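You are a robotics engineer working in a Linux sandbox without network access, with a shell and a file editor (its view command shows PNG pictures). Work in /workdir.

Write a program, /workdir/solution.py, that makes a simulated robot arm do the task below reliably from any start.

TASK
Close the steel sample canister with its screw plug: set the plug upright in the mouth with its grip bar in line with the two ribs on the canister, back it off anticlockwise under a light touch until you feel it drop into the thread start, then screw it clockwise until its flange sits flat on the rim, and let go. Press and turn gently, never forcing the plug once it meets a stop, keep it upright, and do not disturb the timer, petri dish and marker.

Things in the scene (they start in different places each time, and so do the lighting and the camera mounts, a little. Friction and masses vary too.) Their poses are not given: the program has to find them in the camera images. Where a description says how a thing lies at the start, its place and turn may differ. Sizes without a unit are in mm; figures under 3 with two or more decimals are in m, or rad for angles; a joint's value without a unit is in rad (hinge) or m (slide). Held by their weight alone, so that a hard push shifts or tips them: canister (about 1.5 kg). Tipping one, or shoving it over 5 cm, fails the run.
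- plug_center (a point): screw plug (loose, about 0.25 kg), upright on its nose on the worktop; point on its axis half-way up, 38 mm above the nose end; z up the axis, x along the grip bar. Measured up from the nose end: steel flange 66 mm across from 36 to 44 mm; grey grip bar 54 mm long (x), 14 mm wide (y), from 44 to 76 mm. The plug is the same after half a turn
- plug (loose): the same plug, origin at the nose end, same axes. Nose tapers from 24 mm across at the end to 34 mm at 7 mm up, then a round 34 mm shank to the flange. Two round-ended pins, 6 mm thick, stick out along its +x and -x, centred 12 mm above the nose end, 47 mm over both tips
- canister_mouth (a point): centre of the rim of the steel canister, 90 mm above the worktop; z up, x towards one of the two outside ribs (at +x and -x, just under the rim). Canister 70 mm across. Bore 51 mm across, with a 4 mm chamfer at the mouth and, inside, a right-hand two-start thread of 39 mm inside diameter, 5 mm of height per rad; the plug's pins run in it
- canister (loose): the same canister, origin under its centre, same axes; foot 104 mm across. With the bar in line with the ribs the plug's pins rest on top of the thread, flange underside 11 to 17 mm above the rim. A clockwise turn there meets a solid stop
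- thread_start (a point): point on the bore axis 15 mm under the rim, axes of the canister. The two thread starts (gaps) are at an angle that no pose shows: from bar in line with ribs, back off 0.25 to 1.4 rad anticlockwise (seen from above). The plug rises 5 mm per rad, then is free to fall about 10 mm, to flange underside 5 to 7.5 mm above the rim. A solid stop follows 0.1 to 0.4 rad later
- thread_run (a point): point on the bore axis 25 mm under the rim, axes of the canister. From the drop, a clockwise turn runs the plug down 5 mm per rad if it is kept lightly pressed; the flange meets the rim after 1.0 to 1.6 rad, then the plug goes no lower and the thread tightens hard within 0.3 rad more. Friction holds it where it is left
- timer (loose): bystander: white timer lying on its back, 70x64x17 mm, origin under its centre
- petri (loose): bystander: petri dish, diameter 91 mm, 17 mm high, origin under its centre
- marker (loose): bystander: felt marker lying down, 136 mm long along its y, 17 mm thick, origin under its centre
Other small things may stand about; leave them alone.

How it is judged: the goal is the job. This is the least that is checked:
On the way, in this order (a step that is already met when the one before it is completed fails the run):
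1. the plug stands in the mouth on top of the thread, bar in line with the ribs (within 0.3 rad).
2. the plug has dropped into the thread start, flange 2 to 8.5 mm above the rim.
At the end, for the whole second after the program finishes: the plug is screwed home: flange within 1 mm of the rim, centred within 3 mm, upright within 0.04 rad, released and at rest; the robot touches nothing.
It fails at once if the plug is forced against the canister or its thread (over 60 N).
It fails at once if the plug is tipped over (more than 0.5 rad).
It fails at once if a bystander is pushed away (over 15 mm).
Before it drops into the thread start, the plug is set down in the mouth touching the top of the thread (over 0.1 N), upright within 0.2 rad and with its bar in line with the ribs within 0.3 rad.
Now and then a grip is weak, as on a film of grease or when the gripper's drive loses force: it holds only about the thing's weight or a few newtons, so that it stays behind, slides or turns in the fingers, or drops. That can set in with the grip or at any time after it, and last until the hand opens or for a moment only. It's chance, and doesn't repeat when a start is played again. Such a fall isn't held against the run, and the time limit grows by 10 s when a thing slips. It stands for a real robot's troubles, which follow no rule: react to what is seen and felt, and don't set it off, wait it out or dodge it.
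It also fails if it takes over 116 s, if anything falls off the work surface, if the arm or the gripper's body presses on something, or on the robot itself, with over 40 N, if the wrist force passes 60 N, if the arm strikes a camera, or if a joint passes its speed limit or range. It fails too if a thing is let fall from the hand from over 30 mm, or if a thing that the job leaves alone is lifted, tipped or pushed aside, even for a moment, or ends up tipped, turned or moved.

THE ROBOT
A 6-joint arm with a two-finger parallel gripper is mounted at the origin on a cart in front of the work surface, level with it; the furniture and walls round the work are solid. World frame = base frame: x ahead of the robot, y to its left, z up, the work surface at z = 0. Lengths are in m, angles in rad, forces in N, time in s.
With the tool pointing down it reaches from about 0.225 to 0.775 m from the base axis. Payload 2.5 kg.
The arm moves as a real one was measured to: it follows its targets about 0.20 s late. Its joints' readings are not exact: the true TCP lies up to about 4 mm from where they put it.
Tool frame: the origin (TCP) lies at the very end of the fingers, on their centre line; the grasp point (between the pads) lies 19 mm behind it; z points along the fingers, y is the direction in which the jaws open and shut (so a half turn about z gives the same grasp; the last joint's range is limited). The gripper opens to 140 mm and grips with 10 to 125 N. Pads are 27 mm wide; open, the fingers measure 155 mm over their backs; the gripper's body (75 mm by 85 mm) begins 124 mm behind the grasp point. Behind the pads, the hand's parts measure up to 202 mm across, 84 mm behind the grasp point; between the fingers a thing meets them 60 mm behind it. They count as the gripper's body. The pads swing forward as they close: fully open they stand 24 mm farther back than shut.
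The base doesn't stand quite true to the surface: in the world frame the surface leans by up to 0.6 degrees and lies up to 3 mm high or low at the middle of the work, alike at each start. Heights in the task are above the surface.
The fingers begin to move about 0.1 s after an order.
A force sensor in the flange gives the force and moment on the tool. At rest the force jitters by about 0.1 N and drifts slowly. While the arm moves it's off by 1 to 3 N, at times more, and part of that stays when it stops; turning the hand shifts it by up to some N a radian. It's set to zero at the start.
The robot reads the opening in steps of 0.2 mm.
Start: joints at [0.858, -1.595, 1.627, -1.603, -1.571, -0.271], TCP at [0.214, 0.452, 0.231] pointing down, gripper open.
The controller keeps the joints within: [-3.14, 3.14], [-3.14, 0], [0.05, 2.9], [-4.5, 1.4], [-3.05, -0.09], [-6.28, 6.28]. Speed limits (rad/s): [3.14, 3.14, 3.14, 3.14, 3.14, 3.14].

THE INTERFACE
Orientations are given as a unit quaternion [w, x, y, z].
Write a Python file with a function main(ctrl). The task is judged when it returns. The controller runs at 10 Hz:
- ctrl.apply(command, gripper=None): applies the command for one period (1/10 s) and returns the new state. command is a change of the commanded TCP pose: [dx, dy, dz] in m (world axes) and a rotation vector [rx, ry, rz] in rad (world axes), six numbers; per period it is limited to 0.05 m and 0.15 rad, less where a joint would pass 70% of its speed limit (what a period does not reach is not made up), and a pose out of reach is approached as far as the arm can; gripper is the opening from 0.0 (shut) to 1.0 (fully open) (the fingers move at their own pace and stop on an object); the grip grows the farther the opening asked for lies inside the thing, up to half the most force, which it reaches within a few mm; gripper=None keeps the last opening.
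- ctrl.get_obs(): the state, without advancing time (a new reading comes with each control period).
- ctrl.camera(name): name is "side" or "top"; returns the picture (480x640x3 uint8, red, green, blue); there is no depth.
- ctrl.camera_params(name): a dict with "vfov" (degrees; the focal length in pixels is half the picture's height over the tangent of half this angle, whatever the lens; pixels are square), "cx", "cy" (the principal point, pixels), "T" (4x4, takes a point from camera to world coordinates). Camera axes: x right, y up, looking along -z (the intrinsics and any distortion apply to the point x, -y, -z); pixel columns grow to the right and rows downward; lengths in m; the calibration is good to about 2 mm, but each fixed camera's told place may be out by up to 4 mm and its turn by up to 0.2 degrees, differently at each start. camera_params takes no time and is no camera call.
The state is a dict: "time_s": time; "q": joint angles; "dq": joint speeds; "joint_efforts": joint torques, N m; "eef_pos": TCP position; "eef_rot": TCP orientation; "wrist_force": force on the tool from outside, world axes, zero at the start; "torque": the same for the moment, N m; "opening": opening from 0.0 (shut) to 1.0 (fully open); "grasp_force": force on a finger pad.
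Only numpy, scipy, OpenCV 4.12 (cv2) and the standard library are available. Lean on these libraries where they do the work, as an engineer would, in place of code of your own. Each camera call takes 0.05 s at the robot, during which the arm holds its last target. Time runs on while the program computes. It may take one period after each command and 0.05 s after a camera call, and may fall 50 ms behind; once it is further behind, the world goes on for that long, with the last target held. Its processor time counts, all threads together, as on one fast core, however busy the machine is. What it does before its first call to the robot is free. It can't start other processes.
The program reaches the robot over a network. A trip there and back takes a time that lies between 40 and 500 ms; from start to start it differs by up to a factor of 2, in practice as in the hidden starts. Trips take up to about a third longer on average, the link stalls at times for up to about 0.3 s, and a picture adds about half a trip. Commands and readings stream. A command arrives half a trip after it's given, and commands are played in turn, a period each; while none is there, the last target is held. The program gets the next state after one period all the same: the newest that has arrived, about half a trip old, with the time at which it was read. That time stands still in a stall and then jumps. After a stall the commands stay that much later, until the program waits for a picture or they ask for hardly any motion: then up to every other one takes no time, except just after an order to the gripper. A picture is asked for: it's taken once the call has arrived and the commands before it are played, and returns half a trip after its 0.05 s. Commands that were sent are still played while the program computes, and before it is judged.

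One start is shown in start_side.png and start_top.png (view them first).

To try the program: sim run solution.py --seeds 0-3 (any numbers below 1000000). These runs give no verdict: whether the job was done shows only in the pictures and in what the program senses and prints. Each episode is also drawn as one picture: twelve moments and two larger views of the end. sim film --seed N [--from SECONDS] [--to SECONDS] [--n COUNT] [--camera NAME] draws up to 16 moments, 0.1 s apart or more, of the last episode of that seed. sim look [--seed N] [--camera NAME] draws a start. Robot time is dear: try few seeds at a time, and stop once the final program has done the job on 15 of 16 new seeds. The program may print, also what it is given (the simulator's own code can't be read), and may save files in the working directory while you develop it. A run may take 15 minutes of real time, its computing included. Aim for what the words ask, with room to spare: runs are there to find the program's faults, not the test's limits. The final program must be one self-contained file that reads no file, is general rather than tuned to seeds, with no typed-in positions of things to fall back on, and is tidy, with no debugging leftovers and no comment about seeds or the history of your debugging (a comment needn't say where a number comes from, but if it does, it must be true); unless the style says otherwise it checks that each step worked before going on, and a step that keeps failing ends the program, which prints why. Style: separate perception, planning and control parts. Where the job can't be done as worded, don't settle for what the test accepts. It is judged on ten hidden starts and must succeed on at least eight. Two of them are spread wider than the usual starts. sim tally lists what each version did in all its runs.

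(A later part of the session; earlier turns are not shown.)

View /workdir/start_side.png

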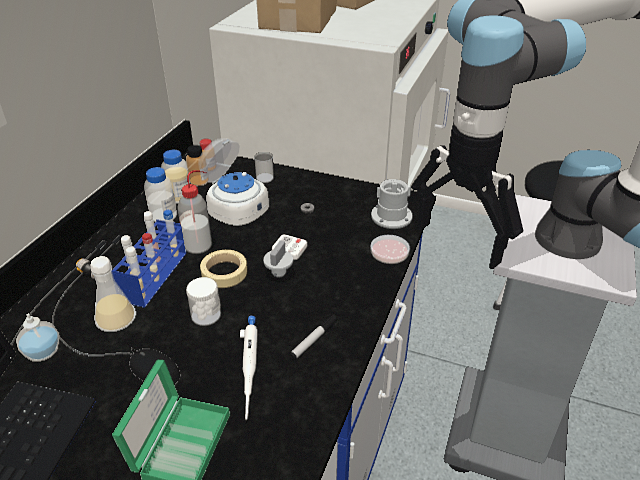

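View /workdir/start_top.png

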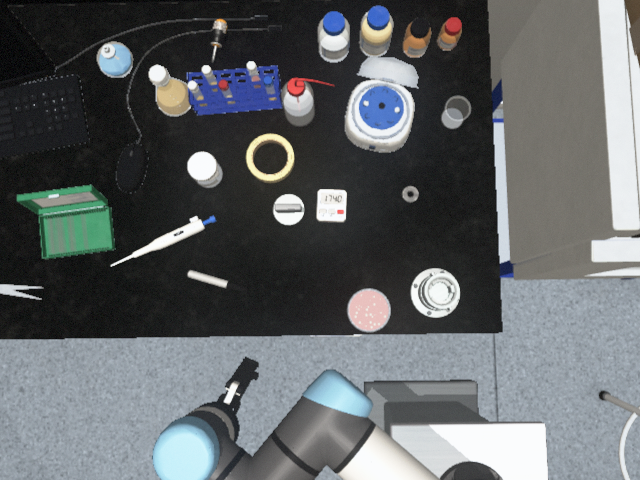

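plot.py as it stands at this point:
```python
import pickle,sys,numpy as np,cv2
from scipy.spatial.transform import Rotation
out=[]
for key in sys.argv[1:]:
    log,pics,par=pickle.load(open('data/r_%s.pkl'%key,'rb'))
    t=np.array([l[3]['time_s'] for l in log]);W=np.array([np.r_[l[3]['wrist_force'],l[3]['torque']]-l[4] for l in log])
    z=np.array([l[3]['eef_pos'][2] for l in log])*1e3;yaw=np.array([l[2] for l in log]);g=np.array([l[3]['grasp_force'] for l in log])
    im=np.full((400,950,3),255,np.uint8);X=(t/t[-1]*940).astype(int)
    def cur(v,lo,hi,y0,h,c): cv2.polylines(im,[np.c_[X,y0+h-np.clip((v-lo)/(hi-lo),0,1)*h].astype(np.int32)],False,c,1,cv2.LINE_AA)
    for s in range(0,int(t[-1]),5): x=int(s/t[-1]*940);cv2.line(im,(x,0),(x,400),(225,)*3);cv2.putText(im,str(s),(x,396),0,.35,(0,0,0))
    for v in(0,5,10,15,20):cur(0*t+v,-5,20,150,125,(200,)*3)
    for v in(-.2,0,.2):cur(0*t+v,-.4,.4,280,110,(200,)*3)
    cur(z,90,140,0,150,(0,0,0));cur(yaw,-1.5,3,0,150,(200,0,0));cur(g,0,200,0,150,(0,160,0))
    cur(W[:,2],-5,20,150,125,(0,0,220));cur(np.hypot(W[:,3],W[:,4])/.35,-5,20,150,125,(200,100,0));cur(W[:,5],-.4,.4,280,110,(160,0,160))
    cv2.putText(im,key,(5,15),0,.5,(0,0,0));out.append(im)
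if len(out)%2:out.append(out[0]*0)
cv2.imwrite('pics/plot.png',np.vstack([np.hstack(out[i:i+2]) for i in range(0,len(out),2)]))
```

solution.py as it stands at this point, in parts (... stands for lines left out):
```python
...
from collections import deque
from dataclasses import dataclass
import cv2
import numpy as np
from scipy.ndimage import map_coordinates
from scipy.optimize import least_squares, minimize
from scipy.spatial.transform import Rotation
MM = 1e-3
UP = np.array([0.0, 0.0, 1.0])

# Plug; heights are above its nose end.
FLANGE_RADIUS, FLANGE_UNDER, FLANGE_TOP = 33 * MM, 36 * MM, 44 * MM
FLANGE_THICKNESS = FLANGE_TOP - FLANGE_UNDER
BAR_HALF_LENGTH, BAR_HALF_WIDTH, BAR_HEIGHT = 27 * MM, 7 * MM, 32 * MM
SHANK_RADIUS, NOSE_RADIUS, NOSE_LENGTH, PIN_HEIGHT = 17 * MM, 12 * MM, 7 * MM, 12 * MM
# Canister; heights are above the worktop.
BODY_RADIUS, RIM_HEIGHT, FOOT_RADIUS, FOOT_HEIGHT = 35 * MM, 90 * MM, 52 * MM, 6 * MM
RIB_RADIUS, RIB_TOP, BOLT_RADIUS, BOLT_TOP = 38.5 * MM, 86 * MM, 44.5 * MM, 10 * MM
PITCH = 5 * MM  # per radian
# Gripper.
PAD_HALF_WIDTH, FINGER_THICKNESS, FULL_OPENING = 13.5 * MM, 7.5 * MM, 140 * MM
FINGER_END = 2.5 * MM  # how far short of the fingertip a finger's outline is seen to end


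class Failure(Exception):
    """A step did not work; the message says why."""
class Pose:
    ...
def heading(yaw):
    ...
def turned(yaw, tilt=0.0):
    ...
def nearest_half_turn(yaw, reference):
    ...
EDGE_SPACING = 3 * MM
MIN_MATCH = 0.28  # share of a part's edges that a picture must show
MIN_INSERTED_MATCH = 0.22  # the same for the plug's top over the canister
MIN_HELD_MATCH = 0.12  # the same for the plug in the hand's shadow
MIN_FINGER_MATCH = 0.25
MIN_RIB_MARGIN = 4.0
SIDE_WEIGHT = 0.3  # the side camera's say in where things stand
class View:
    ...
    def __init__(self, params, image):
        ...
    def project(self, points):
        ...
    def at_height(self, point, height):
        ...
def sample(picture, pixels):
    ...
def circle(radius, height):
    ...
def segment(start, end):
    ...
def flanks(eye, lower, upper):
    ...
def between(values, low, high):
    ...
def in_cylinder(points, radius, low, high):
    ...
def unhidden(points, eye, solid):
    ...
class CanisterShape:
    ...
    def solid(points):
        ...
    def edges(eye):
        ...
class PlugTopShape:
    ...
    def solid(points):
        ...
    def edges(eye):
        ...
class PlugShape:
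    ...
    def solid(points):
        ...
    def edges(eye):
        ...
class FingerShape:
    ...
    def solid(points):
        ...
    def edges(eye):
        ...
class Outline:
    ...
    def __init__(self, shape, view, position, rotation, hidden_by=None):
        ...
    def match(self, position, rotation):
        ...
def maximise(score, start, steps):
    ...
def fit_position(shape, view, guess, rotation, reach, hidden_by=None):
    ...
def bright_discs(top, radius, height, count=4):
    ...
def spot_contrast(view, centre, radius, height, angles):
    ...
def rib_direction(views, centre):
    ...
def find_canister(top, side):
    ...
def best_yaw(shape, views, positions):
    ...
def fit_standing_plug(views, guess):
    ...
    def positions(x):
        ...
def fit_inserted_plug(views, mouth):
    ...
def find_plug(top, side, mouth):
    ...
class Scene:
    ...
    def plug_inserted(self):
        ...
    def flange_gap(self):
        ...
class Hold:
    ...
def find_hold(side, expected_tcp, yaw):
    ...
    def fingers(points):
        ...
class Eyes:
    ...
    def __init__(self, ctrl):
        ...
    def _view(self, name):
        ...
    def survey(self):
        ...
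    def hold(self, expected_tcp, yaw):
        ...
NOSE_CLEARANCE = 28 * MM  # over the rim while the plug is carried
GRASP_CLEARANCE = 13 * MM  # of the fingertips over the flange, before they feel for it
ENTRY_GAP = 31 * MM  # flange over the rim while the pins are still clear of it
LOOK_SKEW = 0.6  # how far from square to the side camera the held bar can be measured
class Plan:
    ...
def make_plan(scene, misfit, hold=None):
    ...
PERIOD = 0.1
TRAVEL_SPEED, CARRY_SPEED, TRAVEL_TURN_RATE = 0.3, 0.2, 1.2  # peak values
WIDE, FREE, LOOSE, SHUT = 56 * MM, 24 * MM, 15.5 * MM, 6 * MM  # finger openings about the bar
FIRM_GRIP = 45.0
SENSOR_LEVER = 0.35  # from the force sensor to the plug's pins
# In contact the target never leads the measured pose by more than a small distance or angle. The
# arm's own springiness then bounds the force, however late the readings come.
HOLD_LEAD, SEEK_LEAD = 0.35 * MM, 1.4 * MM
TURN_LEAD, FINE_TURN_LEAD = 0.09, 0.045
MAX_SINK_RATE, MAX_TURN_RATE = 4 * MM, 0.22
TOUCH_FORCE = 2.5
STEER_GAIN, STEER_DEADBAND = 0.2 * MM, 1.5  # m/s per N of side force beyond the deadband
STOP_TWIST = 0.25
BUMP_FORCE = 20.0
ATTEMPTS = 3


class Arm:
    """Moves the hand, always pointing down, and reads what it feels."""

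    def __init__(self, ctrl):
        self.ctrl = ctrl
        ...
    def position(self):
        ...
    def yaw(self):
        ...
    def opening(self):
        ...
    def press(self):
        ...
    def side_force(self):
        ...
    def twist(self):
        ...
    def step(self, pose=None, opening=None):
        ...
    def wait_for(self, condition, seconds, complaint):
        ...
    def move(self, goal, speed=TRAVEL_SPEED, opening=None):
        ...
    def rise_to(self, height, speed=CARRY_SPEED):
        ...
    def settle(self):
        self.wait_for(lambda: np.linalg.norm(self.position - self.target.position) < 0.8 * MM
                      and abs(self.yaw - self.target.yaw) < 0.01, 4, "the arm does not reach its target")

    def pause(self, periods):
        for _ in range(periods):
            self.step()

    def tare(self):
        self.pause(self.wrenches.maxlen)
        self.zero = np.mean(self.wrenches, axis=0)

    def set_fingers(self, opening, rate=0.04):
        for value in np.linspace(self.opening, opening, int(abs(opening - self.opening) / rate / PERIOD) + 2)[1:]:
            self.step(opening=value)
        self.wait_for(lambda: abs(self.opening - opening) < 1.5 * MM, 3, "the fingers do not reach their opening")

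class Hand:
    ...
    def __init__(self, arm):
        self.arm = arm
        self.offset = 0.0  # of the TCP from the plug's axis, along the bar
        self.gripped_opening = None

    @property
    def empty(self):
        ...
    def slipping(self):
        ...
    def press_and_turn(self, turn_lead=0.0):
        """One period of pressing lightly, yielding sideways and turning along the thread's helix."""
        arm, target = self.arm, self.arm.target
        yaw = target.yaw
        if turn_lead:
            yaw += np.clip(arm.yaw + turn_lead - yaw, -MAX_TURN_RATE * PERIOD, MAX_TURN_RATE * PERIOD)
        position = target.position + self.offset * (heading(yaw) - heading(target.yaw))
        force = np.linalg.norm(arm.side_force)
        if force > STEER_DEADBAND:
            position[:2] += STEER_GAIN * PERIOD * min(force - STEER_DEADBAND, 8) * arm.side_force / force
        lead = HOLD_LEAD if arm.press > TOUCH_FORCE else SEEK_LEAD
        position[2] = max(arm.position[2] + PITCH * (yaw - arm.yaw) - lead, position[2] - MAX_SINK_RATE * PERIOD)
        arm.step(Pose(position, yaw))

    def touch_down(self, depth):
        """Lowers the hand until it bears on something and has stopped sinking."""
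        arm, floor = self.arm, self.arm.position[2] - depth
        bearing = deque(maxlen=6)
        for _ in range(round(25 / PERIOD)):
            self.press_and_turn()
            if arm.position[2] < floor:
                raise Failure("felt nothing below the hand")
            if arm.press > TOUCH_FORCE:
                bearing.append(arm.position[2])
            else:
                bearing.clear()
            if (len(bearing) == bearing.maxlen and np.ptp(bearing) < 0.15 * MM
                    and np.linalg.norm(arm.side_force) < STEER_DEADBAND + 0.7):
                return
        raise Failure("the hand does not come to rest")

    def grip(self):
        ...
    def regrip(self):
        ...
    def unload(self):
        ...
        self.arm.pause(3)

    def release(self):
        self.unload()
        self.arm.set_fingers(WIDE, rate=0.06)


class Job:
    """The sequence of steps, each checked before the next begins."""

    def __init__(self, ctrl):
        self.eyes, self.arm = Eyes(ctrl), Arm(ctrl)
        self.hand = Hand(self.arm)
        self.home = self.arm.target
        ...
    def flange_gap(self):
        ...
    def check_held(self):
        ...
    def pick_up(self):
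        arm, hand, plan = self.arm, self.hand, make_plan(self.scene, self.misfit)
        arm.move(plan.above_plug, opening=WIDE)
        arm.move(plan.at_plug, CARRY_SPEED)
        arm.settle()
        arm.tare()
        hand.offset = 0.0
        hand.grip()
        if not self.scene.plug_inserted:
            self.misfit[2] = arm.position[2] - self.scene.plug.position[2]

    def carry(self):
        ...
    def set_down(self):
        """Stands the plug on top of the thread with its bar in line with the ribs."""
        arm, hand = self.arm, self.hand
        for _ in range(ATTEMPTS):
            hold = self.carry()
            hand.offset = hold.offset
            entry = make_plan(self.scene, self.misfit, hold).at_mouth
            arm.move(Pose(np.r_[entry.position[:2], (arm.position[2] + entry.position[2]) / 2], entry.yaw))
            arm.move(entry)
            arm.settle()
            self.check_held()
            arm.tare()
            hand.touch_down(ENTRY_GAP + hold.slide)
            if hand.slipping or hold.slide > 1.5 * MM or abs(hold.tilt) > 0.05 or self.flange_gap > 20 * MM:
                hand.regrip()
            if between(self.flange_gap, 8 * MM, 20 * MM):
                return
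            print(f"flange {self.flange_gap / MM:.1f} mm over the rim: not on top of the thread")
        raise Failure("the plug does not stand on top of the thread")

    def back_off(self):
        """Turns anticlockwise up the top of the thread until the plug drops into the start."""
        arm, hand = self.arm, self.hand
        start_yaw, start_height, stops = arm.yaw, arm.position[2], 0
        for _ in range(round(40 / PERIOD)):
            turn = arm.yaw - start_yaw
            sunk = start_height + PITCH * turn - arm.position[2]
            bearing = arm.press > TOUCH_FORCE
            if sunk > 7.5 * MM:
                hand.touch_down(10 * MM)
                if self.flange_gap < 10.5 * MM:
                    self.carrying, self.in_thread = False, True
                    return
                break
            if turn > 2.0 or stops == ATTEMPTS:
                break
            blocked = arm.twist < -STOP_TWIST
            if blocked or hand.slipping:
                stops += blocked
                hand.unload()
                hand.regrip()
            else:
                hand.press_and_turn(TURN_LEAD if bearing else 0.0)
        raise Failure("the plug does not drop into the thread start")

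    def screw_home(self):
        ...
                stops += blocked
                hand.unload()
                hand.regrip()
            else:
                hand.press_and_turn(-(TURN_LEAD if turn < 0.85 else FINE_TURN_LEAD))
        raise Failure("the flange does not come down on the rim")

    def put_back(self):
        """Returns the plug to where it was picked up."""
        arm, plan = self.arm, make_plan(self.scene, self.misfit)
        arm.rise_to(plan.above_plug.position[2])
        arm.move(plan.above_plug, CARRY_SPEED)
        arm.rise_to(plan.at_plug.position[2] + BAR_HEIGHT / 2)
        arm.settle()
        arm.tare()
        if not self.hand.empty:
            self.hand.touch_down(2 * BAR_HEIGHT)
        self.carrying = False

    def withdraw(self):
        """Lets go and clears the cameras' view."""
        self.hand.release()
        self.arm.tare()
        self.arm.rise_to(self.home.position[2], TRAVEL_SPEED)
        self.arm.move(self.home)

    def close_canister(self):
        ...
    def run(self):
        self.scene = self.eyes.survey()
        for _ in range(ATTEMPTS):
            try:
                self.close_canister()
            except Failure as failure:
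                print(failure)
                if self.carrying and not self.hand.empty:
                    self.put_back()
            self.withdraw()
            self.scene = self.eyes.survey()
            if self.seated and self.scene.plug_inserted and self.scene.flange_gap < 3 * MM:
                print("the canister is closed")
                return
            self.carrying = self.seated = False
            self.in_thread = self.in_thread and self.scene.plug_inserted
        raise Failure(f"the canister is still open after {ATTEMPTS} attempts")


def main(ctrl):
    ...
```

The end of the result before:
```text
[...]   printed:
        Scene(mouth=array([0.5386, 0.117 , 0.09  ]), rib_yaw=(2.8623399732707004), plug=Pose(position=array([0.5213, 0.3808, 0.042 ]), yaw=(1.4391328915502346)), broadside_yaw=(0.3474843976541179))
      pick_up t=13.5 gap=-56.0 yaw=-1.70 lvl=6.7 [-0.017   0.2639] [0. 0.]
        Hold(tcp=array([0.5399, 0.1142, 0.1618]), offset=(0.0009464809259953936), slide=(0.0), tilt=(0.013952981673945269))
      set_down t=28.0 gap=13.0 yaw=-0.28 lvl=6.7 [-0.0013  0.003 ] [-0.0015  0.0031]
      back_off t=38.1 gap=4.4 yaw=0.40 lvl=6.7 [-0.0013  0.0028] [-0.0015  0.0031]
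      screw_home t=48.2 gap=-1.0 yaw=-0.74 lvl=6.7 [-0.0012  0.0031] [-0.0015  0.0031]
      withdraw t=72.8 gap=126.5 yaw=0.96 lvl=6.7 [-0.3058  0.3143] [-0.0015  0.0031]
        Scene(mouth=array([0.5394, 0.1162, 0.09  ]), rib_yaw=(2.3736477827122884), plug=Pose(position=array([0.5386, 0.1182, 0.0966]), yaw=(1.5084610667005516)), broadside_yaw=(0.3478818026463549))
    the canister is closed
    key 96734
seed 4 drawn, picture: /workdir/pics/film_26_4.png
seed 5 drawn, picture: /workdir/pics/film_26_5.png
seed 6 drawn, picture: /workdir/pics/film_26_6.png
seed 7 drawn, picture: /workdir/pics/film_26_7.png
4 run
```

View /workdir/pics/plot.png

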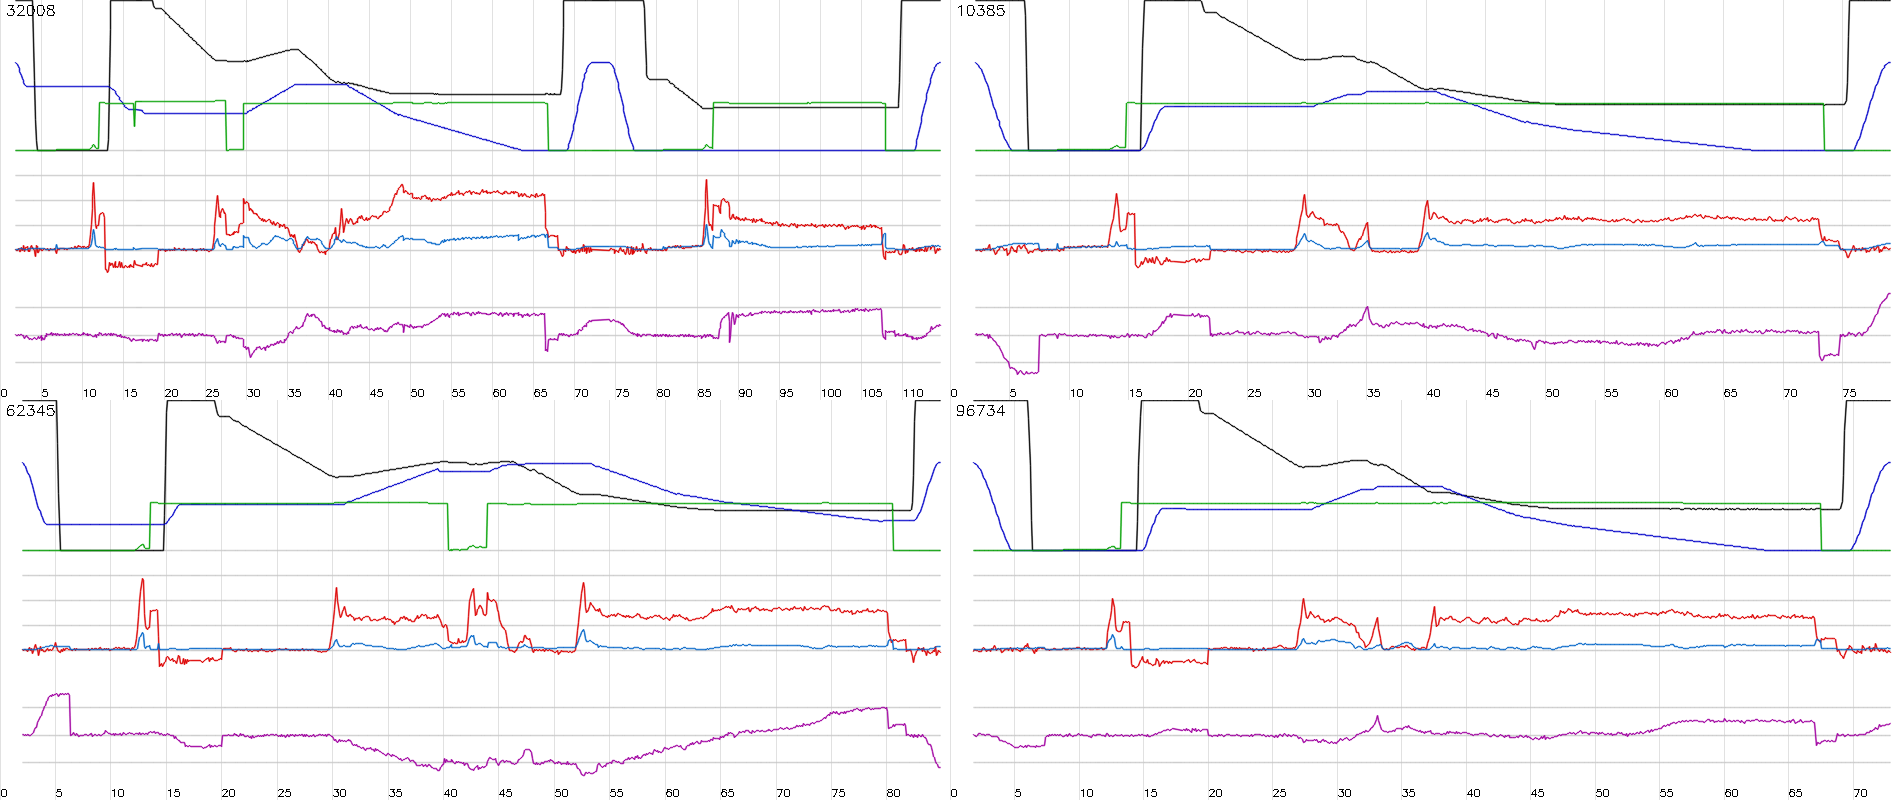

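```bash
cd /workdir; python3 - <<'E'
s=open('solution.py').read()
def rep(a,b):
    global s
    assert s.count(a)==1,(s.count(a),a)
    s=s.replace(a,b)
rep("PITCH = 5 * MM  # per radian\n","PITCH = 5 * MM  # of the thread, per radian\n")
rep("PIN_HEIGHT = 17 * MM, 12 * MM, 7 * MM, 12 * MM\n","PIN_HEIGHT = 17 * MM, 12 * MM, 7 * MM, 12 * MM\nPLUG_WEIGHT = 2.5\n")
rep("0.35 * MM, 1.4 * MM","0.35 * MM, 1.2 * MM")
rep("0.09, 0.045","0.09, 0.06")
rep("STOP_TWIST = 0.25\n","STOP_TWIST = 0.25  # rise in the twist that means a stop\n")
rep('''    def tare(self):
        self.pause(self.wrenches.maxlen)
        self.zero = np.mean(self.wrenches, axis=0)
''','''    def tare(self, load=0.0):
        """Zeroes the sensor in free air, leaving out the weight of a load in the hand."""
        self.pause(self.wrenches.maxlen)
        self.zero = np.mean(self.wrenches, axis=0) + np.r_[load * UP, 0, 0, 0]
''')
rep('''        self.gripped_opening = None

''','''        self.gripped_opening = None  # None unless the fingers are shut on the bar

    @property
    def bearing(self):
        """The gripped plug, or else the fingertips, press on something."""
        return self.arm.press + (PLUG_WEIGHT if self.gripped_opening else 0.0) > TOUCH_FORCE

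''')
rep("HOLD_LEAD if arm.press > TOUCH_FORCE else","HOLD_LEAD if self.bearing else")
a=s.index('    def touch_down');b=s.index('class Job:')
s=s[:a]+'''    def touch_down(self, depth, max_side_force=np.inf):
        """Lowers the hand until it bears on something and has stopped sinking."""
        arm, floor = self.arm, self.arm.position[2] - depth
        heights = deque(maxlen=8)
        for _ in range(round(25 / PERIOD)):
            self.press_and_turn()
            if arm.position[2] < floor:
                raise Failure("felt nothing below the hand")
            if self.bearing:
                heights.append(arm.position[2])
            else:
                heights.clear()
            at_rest = len(heights) == heights.maxlen and heights[0] - heights[-1] < 0.15 * MM
            if at_rest and np.linalg.norm(arm.side_force) < max_side_force:
                return
        raise Failure("the hand does not come to rest")

    def open(self, opening):
        self.gripped_opening = None
        self.arm.set_fingers(opening)

    def grip(self):
        """Grips the bar with the fingertips down on the flange, which keeps the plug upright."""
        arm = self.arm
        for _ in range(ATTEMPTS):
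            self.open(LOOSE)
            self.touch_down(BAR_HEIGHT)
            arm.step(opening=SHUT)
            arm.wait_for(lambda: arm.opening < LOOSE - 1 * MM, 3, "the fingers do not close")
            arm.pause(2)
            self.gripped_opening = arm.opening
            if self.empty:
                raise Failure("the fingers closed on nothing")
            if not self.slipping:
                return
            print("the grip is weak")
            self.open(FREE)
        raise Failure("cannot get a firm grip on the bar")

    def ease_off(self):
        """Takes the hand's press off the plug."""
        self.arm.step(Pose(np.r_[self.arm.target.position[:2], self.arm.position[2]], self.arm.target.yaw))
        self.arm.pause(2)

    def regrip(self):
        """Takes a fresh grip on a plug that rests on something."""
        print("taking a fresh grip")
        self.ease_off()
        self.open(FREE)
        self.grip()


class StopWatcher:
    """Tells when turning has met a stop: the twist rises or the plug's height stays the same.

    The canister may turn on the worktop before the twist rises much, and the twist reading
    drifts with the hand's yaw, so both are judged over the last stretch of the turn only.
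    """

    def __init__(self, arm, direction, stretch):
        self.arm, self.direction, self.stretch = arm, direction, stretch
        self.history = []

    def stopped(self):
        self.history.append((self.direction * self.arm.yaw, self.arm.position[2], -self.direction * self.arm.twist))
        history = np.array(self.history)
        turn, height, resistance = history[history[:, 0] > history[-1, 0] - self.stretch].T
        level = len(turn) < len(history) and np.ptp(height) < 0.3 * MM
        return level or resistance[-1] - np.median(resistance) > STOP_TWIST


'''+s[b:]
rep('''            arm.tare()
            hand.touch_down(ENTRY_GAP + hold.slide)''','''            arm.tare(PLUG_WEIGHT)
            hand.touch_down(ENTRY_GAP + hold.slide, max_side_force=1.5 * STEER_DEADBAND)''')
a=s.index('    def back_off');b=s.index('    def put_back')
s=s[:a]+'''    def turn_until(self, done, direction, stretch, lead):
        """Turns under a light press, and only while the plug bears, until done() or a stop."""
        hand, watcher = self.hand, StopWatcher(self.arm, direction, stretch)
        for _ in range(round(40 / PERIOD)):
            if hand.slipping:
                hand.regrip()
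                watcher.history.clear()
            if done() or watcher.stopped():
                return
            hand.press_and_turn(direction * lead() if hand.bearing else 0.0)
        raise Failure("the plug does not turn")

    def back_off(self):
        """Turns anticlockwise up the top of the thread until the plug drops into the start."""
        arm, hand = self.arm, self.hand
        start_yaw, start_gap = arm.yaw, self.flange_gap

        def dropped():
            return start_gap + PITCH * (arm.yaw - start_yaw) - self.flange_gap > MIN_DROP

        self.turn_until(lambda: dropped() or arm.yaw - start_yaw > MAX_TURN, +1, 0.3, lambda: TURN_LEAD)
        if dropped():
            hand.touch_down(10 * MM)
        if self.flange_gap > MAX_GAP_IN_START:
            hand.regrip()  # the plug may have dropped without the hand
        if self.flange_gap > MAX_GAP_IN_START:
            raise Failure("the plug does not drop into the thread start")
        self.carrying, self.in_thread = False, True

    def screw_home(self):
        """Turns clockwise down the thread until the flange lets the plug go no lower."""
        arm, start_yaw = self.arm, self.arm.yaw
        self.turn_until(lambda: start_yaw - arm.yaw > MAX_TURN, -1, 0.2,
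                        lambda: TURN_LEAD if self.flange_gap > MAX_GAP_SEATED else FINE_TURN_LEAD)
        if self.flange_gap > MAX_GAP_SEATED:
            self.hand.regrip()  # the plug may sit lower than the hand
        if self.flange_gap > MAX_GAP_SEATED:
            raise Failure("the flange does not come down on the rim")
        self.seated = True

'''+s[b:]
rep("ATTEMPTS = 3\n","""# What each step must bring about; the gaps leave room for the error in the rim's height.
GAP_ON_THREAD = 8.5 * MM, 20 * MM
MIN_DROP, MAX_GAP_IN_START, MAX_GAP_SEATED, MAX_SEEN_GAP = 7.5 * MM, 10 * MM, 3 * MM, 1.5 * MM
MAX_TURN = 2.1
ATTEMPTS = 3
""")
rep("self.flange_gap > 20 * MM:\n                hand.regrip()\n            if between(self.flange_gap, 8 * MM, 20 * MM)","not on_thread():\n                hand.regrip()\n            if on_thread()")
rep('''        arm, hand = self.arm, self.hand
        for _ in range(ATTEMPTS):
            hold''','''        arm, hand = self.arm, self.hand

        def on_thread():
            return between(self.flange_gap, *GAP_ON_THREAD)

        for _ in range(ATTEMPTS):
            hold''')
rep("self.scene.flange_gap < 3 * MM","self.scene.flange_gap < MAX_SEEN_GAP")
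rep('''        arm.tare()
        if not self.hand.empty''','''        arm.tare(PLUG_WEIGHT)
        if not self.hand.empty''')
rep('''        self.hand.release()
        self.arm.tare()
''','''        self.hand.ease_off()
        self.hand.open(WIDE)
''')
open('solution.py','w').write(s)
E
cat > go.sh <<'E'
cat solution.py wrap.py > dev.py; sim run dev.py --seeds $1 > last.txt; cat last.txt >> all.txt; grep -v 'drawn\|printed' last.txt | sed 's/peaks (.*): //; s/array//g; s/broadside.*//'; python3 plot.py $(awk '/key/{print $2}' last.txt)
E
bash go.sh 8-15
```

View /workdir/pics/plot.png

```text
seed 8: ran (76.09 s, 2.05 s of it while the program computed)
  {'wrist_N': 13.51, 'joint_speed': 0.46}
        Scene(mouth=([0.5308, 0.1116, 0.09  ]), rib_yaw=(0.2792526803190927), plug=Pose(position=([0.4023, 0.2939, 0.0423]), yaw=(1.8669957656458975)), 
      pick_up t=16.1 gap=-55.7 yaw=-1.27 lvl=5.8 [-0.128   0.1824] [0. 0.]
        Hold(tcp=([0.5297, 0.1055, 0.1617]), offset=(0.005726451359942358), slide=(-0.0005), tilt=(0.007076664063633264))
      set_down t=34.4 gap=11.4 yaw=0.28 lvl=5.8 [0.001  0.0064] [0.0008 0.0064]
      back_off t=52.4 gap=5.2 yaw=1.45 lvl=5.8 [0.001  0.0065] [0.0008 0.0064]
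      screw_home t=66.9 gap=-0.1 yaw=0.24 lvl=5.8 [0.0013 0.0065] [0.0008 0.0064]
      withdraw t=72.1 gap=127.4 yaw=0.92 lvl=5.8 [-0.2492  0.2638] [0.0008 0.0064]
        Scene(mouth=([0.5307, 0.1122, 0.09  ]), rib_yaw=(0.2792526803190927), plug=Pose(position=([0.5304, 0.112 , 0.0984]), yaw=(0.18144047467179727)), 
    the canister is closed
    key 49935
seed 9: ran (69.18 s, 2.12 s of it while the program computed)
  {'wrist_N': 9.43, 'joint_speed': 0.19}
        Scene(mouth=([0.5865, 0.0503, 0.09  ]), rib_yaw=(0.2792526803190927), plug=Pose(position=([0.637, 0.272, 0.043]), yaw=(1.3822785297620561)), 
      pick_up t=14.1 gap=-55.0 yaw=1.38 lvl=6.8 [0.0508 0.2219] [0. 0.]
        Hold(tcp=([0.5892, 0.054 , 0.1617]), offset=(0.004889735582538895), slide=(-0.0005), tilt=(0.02780782066402425))
      set_down t=30.6 gap=12.0 yaw=0.28 lvl=6.8 [-0.0026 -0.0035] [-0.0028 -0.0034]
      back_off t=45.9 gap=5.0 yaw=1.32 lvl=6.8 [-0.0026 -0.0034] [-0.0028 -0.0034]
      screw_home t=59.8 gap=-0.4 yaw=0.08 lvl=6.8 [-0.0022 -0.0032] [-0.0028 -0.0034]
      withdraw t=65.3 gap=126.4 yaw=0.98 lvl=6.8 [-0.3245  0.3438] [-0.0028 -0.0034]
        Scene(mouth=([0.5869, 0.0494, 0.09  ]), rib_yaw=(0.2792526803190927), plug=Pose(position=([0.5887, 0.0486, 0.0949]), yaw=(0.041091865195959504)), 
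    the canister is closed
    key 95843
seed 10: ran (69.14 s, 2.13 s of it while the program computed)
  {'wrist_N': 12.71, 'joint_speed': 0.2}
        Scene(mouth=([0.5263, 0.0882, 0.09  ]), rib_yaw=(2.792526803190927), plug=Pose(position=([0.4114, 0.2998, 0.0423]), yaw=(0.5998616782898468)), 
    the grip is weak
      pick_up t=16.8 gap=-55.7 yaw=0.60 lvl=5.9 [-0.1145  0.2118] [0. 0.]
        Hold(tcp=([0.5254, 0.0902, 0.1618]), offset=(-0.00040414086112658713), slide=(0.0), tilt=(0.0029956025700327367))
      set_down t=33.5 gap=13.1 yaw=-0.35 lvl=5.9 [ 0.0008 -0.0018] [ 0.0006 -0.0017]
      back_off t=46.8 gap=5.4 yaw=0.52 lvl=5.9 [ 0.0007 -0.0017] [ 0.0006 -0.0017]
      screw_home t=60.1 gap=-0.2 yaw=-0.74 lvl=5.9 [ 0.0011 -0.0016] [ 0.0006 -0.0017]
      withdraw t=65.3 gap=127.4 yaw=0.82 lvl=5.9 [-0.2613  0.3059] [ 0.0006 -0.0017]
        Scene(mouth=([0.5266, 0.0876, 0.09  ]), rib_yaw=(2.775073510670984), plug=Pose(position=([0.526 , 0.0858, 0.095 ]), yaw=(2.3081689592925394)), 
    the canister is closed
    key 06256
seed 11: ran (60.66 s, 2.18 s of it while the program computed)
  {'wrist_N': 10.51, 'joint_speed': 0.24}
        Scene(mouth=([0.6017, 0.0629, 0.09  ]), rib_yaw=(2.6878070480712677), plug=Pose(position=([0.5542, 0.2215, 0.0436]), yaw=(2.5069201250317295)), 
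      pick_up t=14.0 gap=-54.4 yaw=-0.63 lvl=5.8 [-0.047   0.1587] [0. 0.]
        Hold(tcp=([0.599 , 0.0597, 0.1617]), offset=(0.0001599768916298728), slide=(0.0005), tilt=(0.03625722121441938))
      set_down t=28.1 gap=15.5 yaw=-0.45 lvl=5.8 [0.0025 0.0035] [0.0024 0.0037]
      back_off t=38.2 gap=6.2 yaw=0.08 lvl=5.8 [0.0025 0.0033] [0.0024 0.0037]
      screw_home t=51.2 gap=0.6 yaw=-1.19 lvl=5.8 [0.0028 0.0035] [0.0024 0.0037]
      withdraw t=56.9 gap=127.4 yaw=0.86 lvl=5.8 [-0.3425  0.3447] [0.0024 0.0037]
        Scene(mouth=([0.6017, 0.0626, 0.09  ]), rib_yaw=(2.6878070480712677), plug=Pose(position=([0.6023, 0.0624, 0.0965]), yaw=(1.905325179686291)), 
    the canister is closed
    key 36308
seed 12: ran (73.46 s, 1.94 s of it while the program computed)
  {'wrist_N': 10.43, 'joint_speed': 0.23}
        Scene(mouth=([0.4738, 0.0577, 0.09  ]), rib_yaw=(2.8099800957108707), plug=Pose(position=([0.5694, 0.3841, 0.041 ]), yaw=(2.8869538305667644)), 
      pick_up t=12.8 gap=-57.0 yaw=-0.25 lvl=8.1 [0.0959 0.3265] [0. 0.]
        Hold(tcp=([0.4739, 0.0529, 0.1618]), offset=(0.0003346158317459743), slide=(0.001), tilt=(0.010456935314302244))
      set_down t=34.3 gap=10.6 yaw=-0.33 lvl=8.1 [-0.0004  0.0036] [-0.      0.0054]
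      back_off t=48.5 gap=3.8 yaw=0.50 lvl=8.1 [-0.0004  0.0027] [-0.      0.0054]
      screw_home t=64.4 gap=-2.7 yaw=-0.75 lvl=8.1 [-0.0002  0.0028] [-0.      0.0054]
      withdraw t=69.6 gap=125.3 yaw=0.78 lvl=8.1 [-0.2128  0.324 ] [-0.      0.0054]
        Scene(mouth=([0.4741, 0.0572, 0.09  ]), rib_yaw=(2.827433388230814), plug=Pose(position=([0.4734, 0.0598, 0.0963]), yaw=(2.3087777955023516)), 
    the canister is closed
    key 22791
seed 13: ran (53.61 s, 1.93 s of it while the program computed)
  {'wrist_N': 9.01, 'joint_speed': 0.28}
        Scene(mouth=([0.6706, 0.02  , 0.09  ]), rib_yaw=(2.91469985083053), plug=Pose(position=([0.6546, 0.2273, 0.043 ]), yaw=(1.0669635017381416)), 
      pick_up t=12.6 gap=-55.0 yaw=1.07 lvl=7.2 [-0.0157  0.2074] [0. 0.]
        Hold(tcp=([0.6711, 0.0171, 0.1617]), offset=(-0.0006815383922594799), slide=(0.0005), tilt=(0.025579714711479684))
      set_down t=25.6 gap=15.2 yaw=-0.23 lvl=7.2 [-0.0005  0.0034] [-0.0007  0.0036]
      back_off t=34.0 gap=5.5 yaw=0.24 lvl=7.2 [-0.0006  0.0032] [-0.0007  0.0036]
      screw_home t=44.6 gap=0.0 yaw=-1.01 lvl=7.2 [-0.0002  0.0035] [-0.0007  0.0036]
      withdraw t=50.3 gap=126.0 yaw=1.00 lvl=7.2 [-0.4283  0.4067] [-0.0007  0.0036]
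        Scene(mouth=([0.6709, 0.0192, 0.09  ]), rib_yaw=(2.897246558310587), plug=Pose(position=([0.6723, 0.0181, 0.0956]), yaw=(2.076013815905771)), 
    the canister is closed
    key 54003
seed 14: ran (67.41 s, 2.11 s of it while the program computed)
  {'wrist_N': 16.24, 'joint_speed': 0.37}
        Scene(mouth=([0.6145, 0.177 , 0.09  ]), rib_yaw=(0.3665191429188092), plug=Pose(position=([0.3823, 0.2757, 0.0434]), yaw=(2.2595809520483394)), 
      pick_up t=15.6 gap=-54.6 yaw=-0.88 lvl=4.6 [-0.2317  0.0989] [0. 0.]
        Hold(tcp=([0.6116, 0.1826, 0.1616]), offset=(-0.0015417187077535395), slide=(-0.0015), tilt=(0.014321779975800464))
      set_down t=31.6 gap=14.5 yaw=0.37 lvl=4.6 [ 0.0017 -0.0042] [ 0.0022 -0.0055]
      back_off t=45.9 gap=6.8 yaw=1.33 lvl=4.6 [ 0.0003 -0.0032] [ 0.0022 -0.0055]
      screw_home t=58.3 gap=1.4 yaw=0.09 lvl=4.6 [ 0.0006 -0.0031] [ 0.0022 -0.0055]
      withdraw t=63.5 gap=128.7 yaw=0.94 lvl=4.6 [-0.3308  0.2292] [ 0.0022 -0.0055]
        Scene(mouth=([0.6146, 0.1768, 0.09  ]), rib_yaw=(0.3665191429188092), plug=Pose(position=([0.6145, 0.175 , 0.0963]), yaw=(0.03735195617356281)), 
    the canister is closed
    key 16558
seed 15: ran (69.95 s, 2.11 s of it while the program computed)
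  {'wrist_N': 10.91, 'joint_speed': 0.2}
        Scene(mouth=([0.5798, 0.009 , 0.09  ]), rib_yaw=(2.6878070480712677), plug=Pose(position=([0.5212, 0.3212, 0.0423]), yaw=(0.34028632547340176)), 
      pick_up t=13.9 gap=-55.7 yaw=0.34 lvl=6.6 [-0.0583  0.3123] [0. 0.]
        Hold(tcp=([0.5778, 0.0095, 0.1617]), offset=(-0.0009831962686428113), slide=(0.0005), tilt=(0.016150818749762097))
      set_down t=31.3 gap=13.0 yaw=-0.45 lvl=6.6 [ 0.0018 -0.0001] [ 0.0017 -0.0001]
      back_off t=45.7 gap=5.5 yaw=0.45 lvl=6.6 [ 0.0019 -0.0002] [ 0.0017 -0.0001]
      screw_home t=60.2 gap=-0.1 yaw=-0.78 lvl=6.6 [0.0022 0.0001] [ 0.0017 -0.0001]
      withdraw t=66.0 gap=126.7 yaw=0.85 lvl=6.6 [-0.3118  0.3805] [ 0.0017 -0.0001]
        Scene(mouth=([0.5799, 0.0084, 0.09  ]), rib_yaw=(2.670353755551324), plug=Pose(position=([0.581 , 0.0067, 0.0947]), yaw=(2.2802586580028072)), 
    the canister is closed
    key 27541
8 run
```

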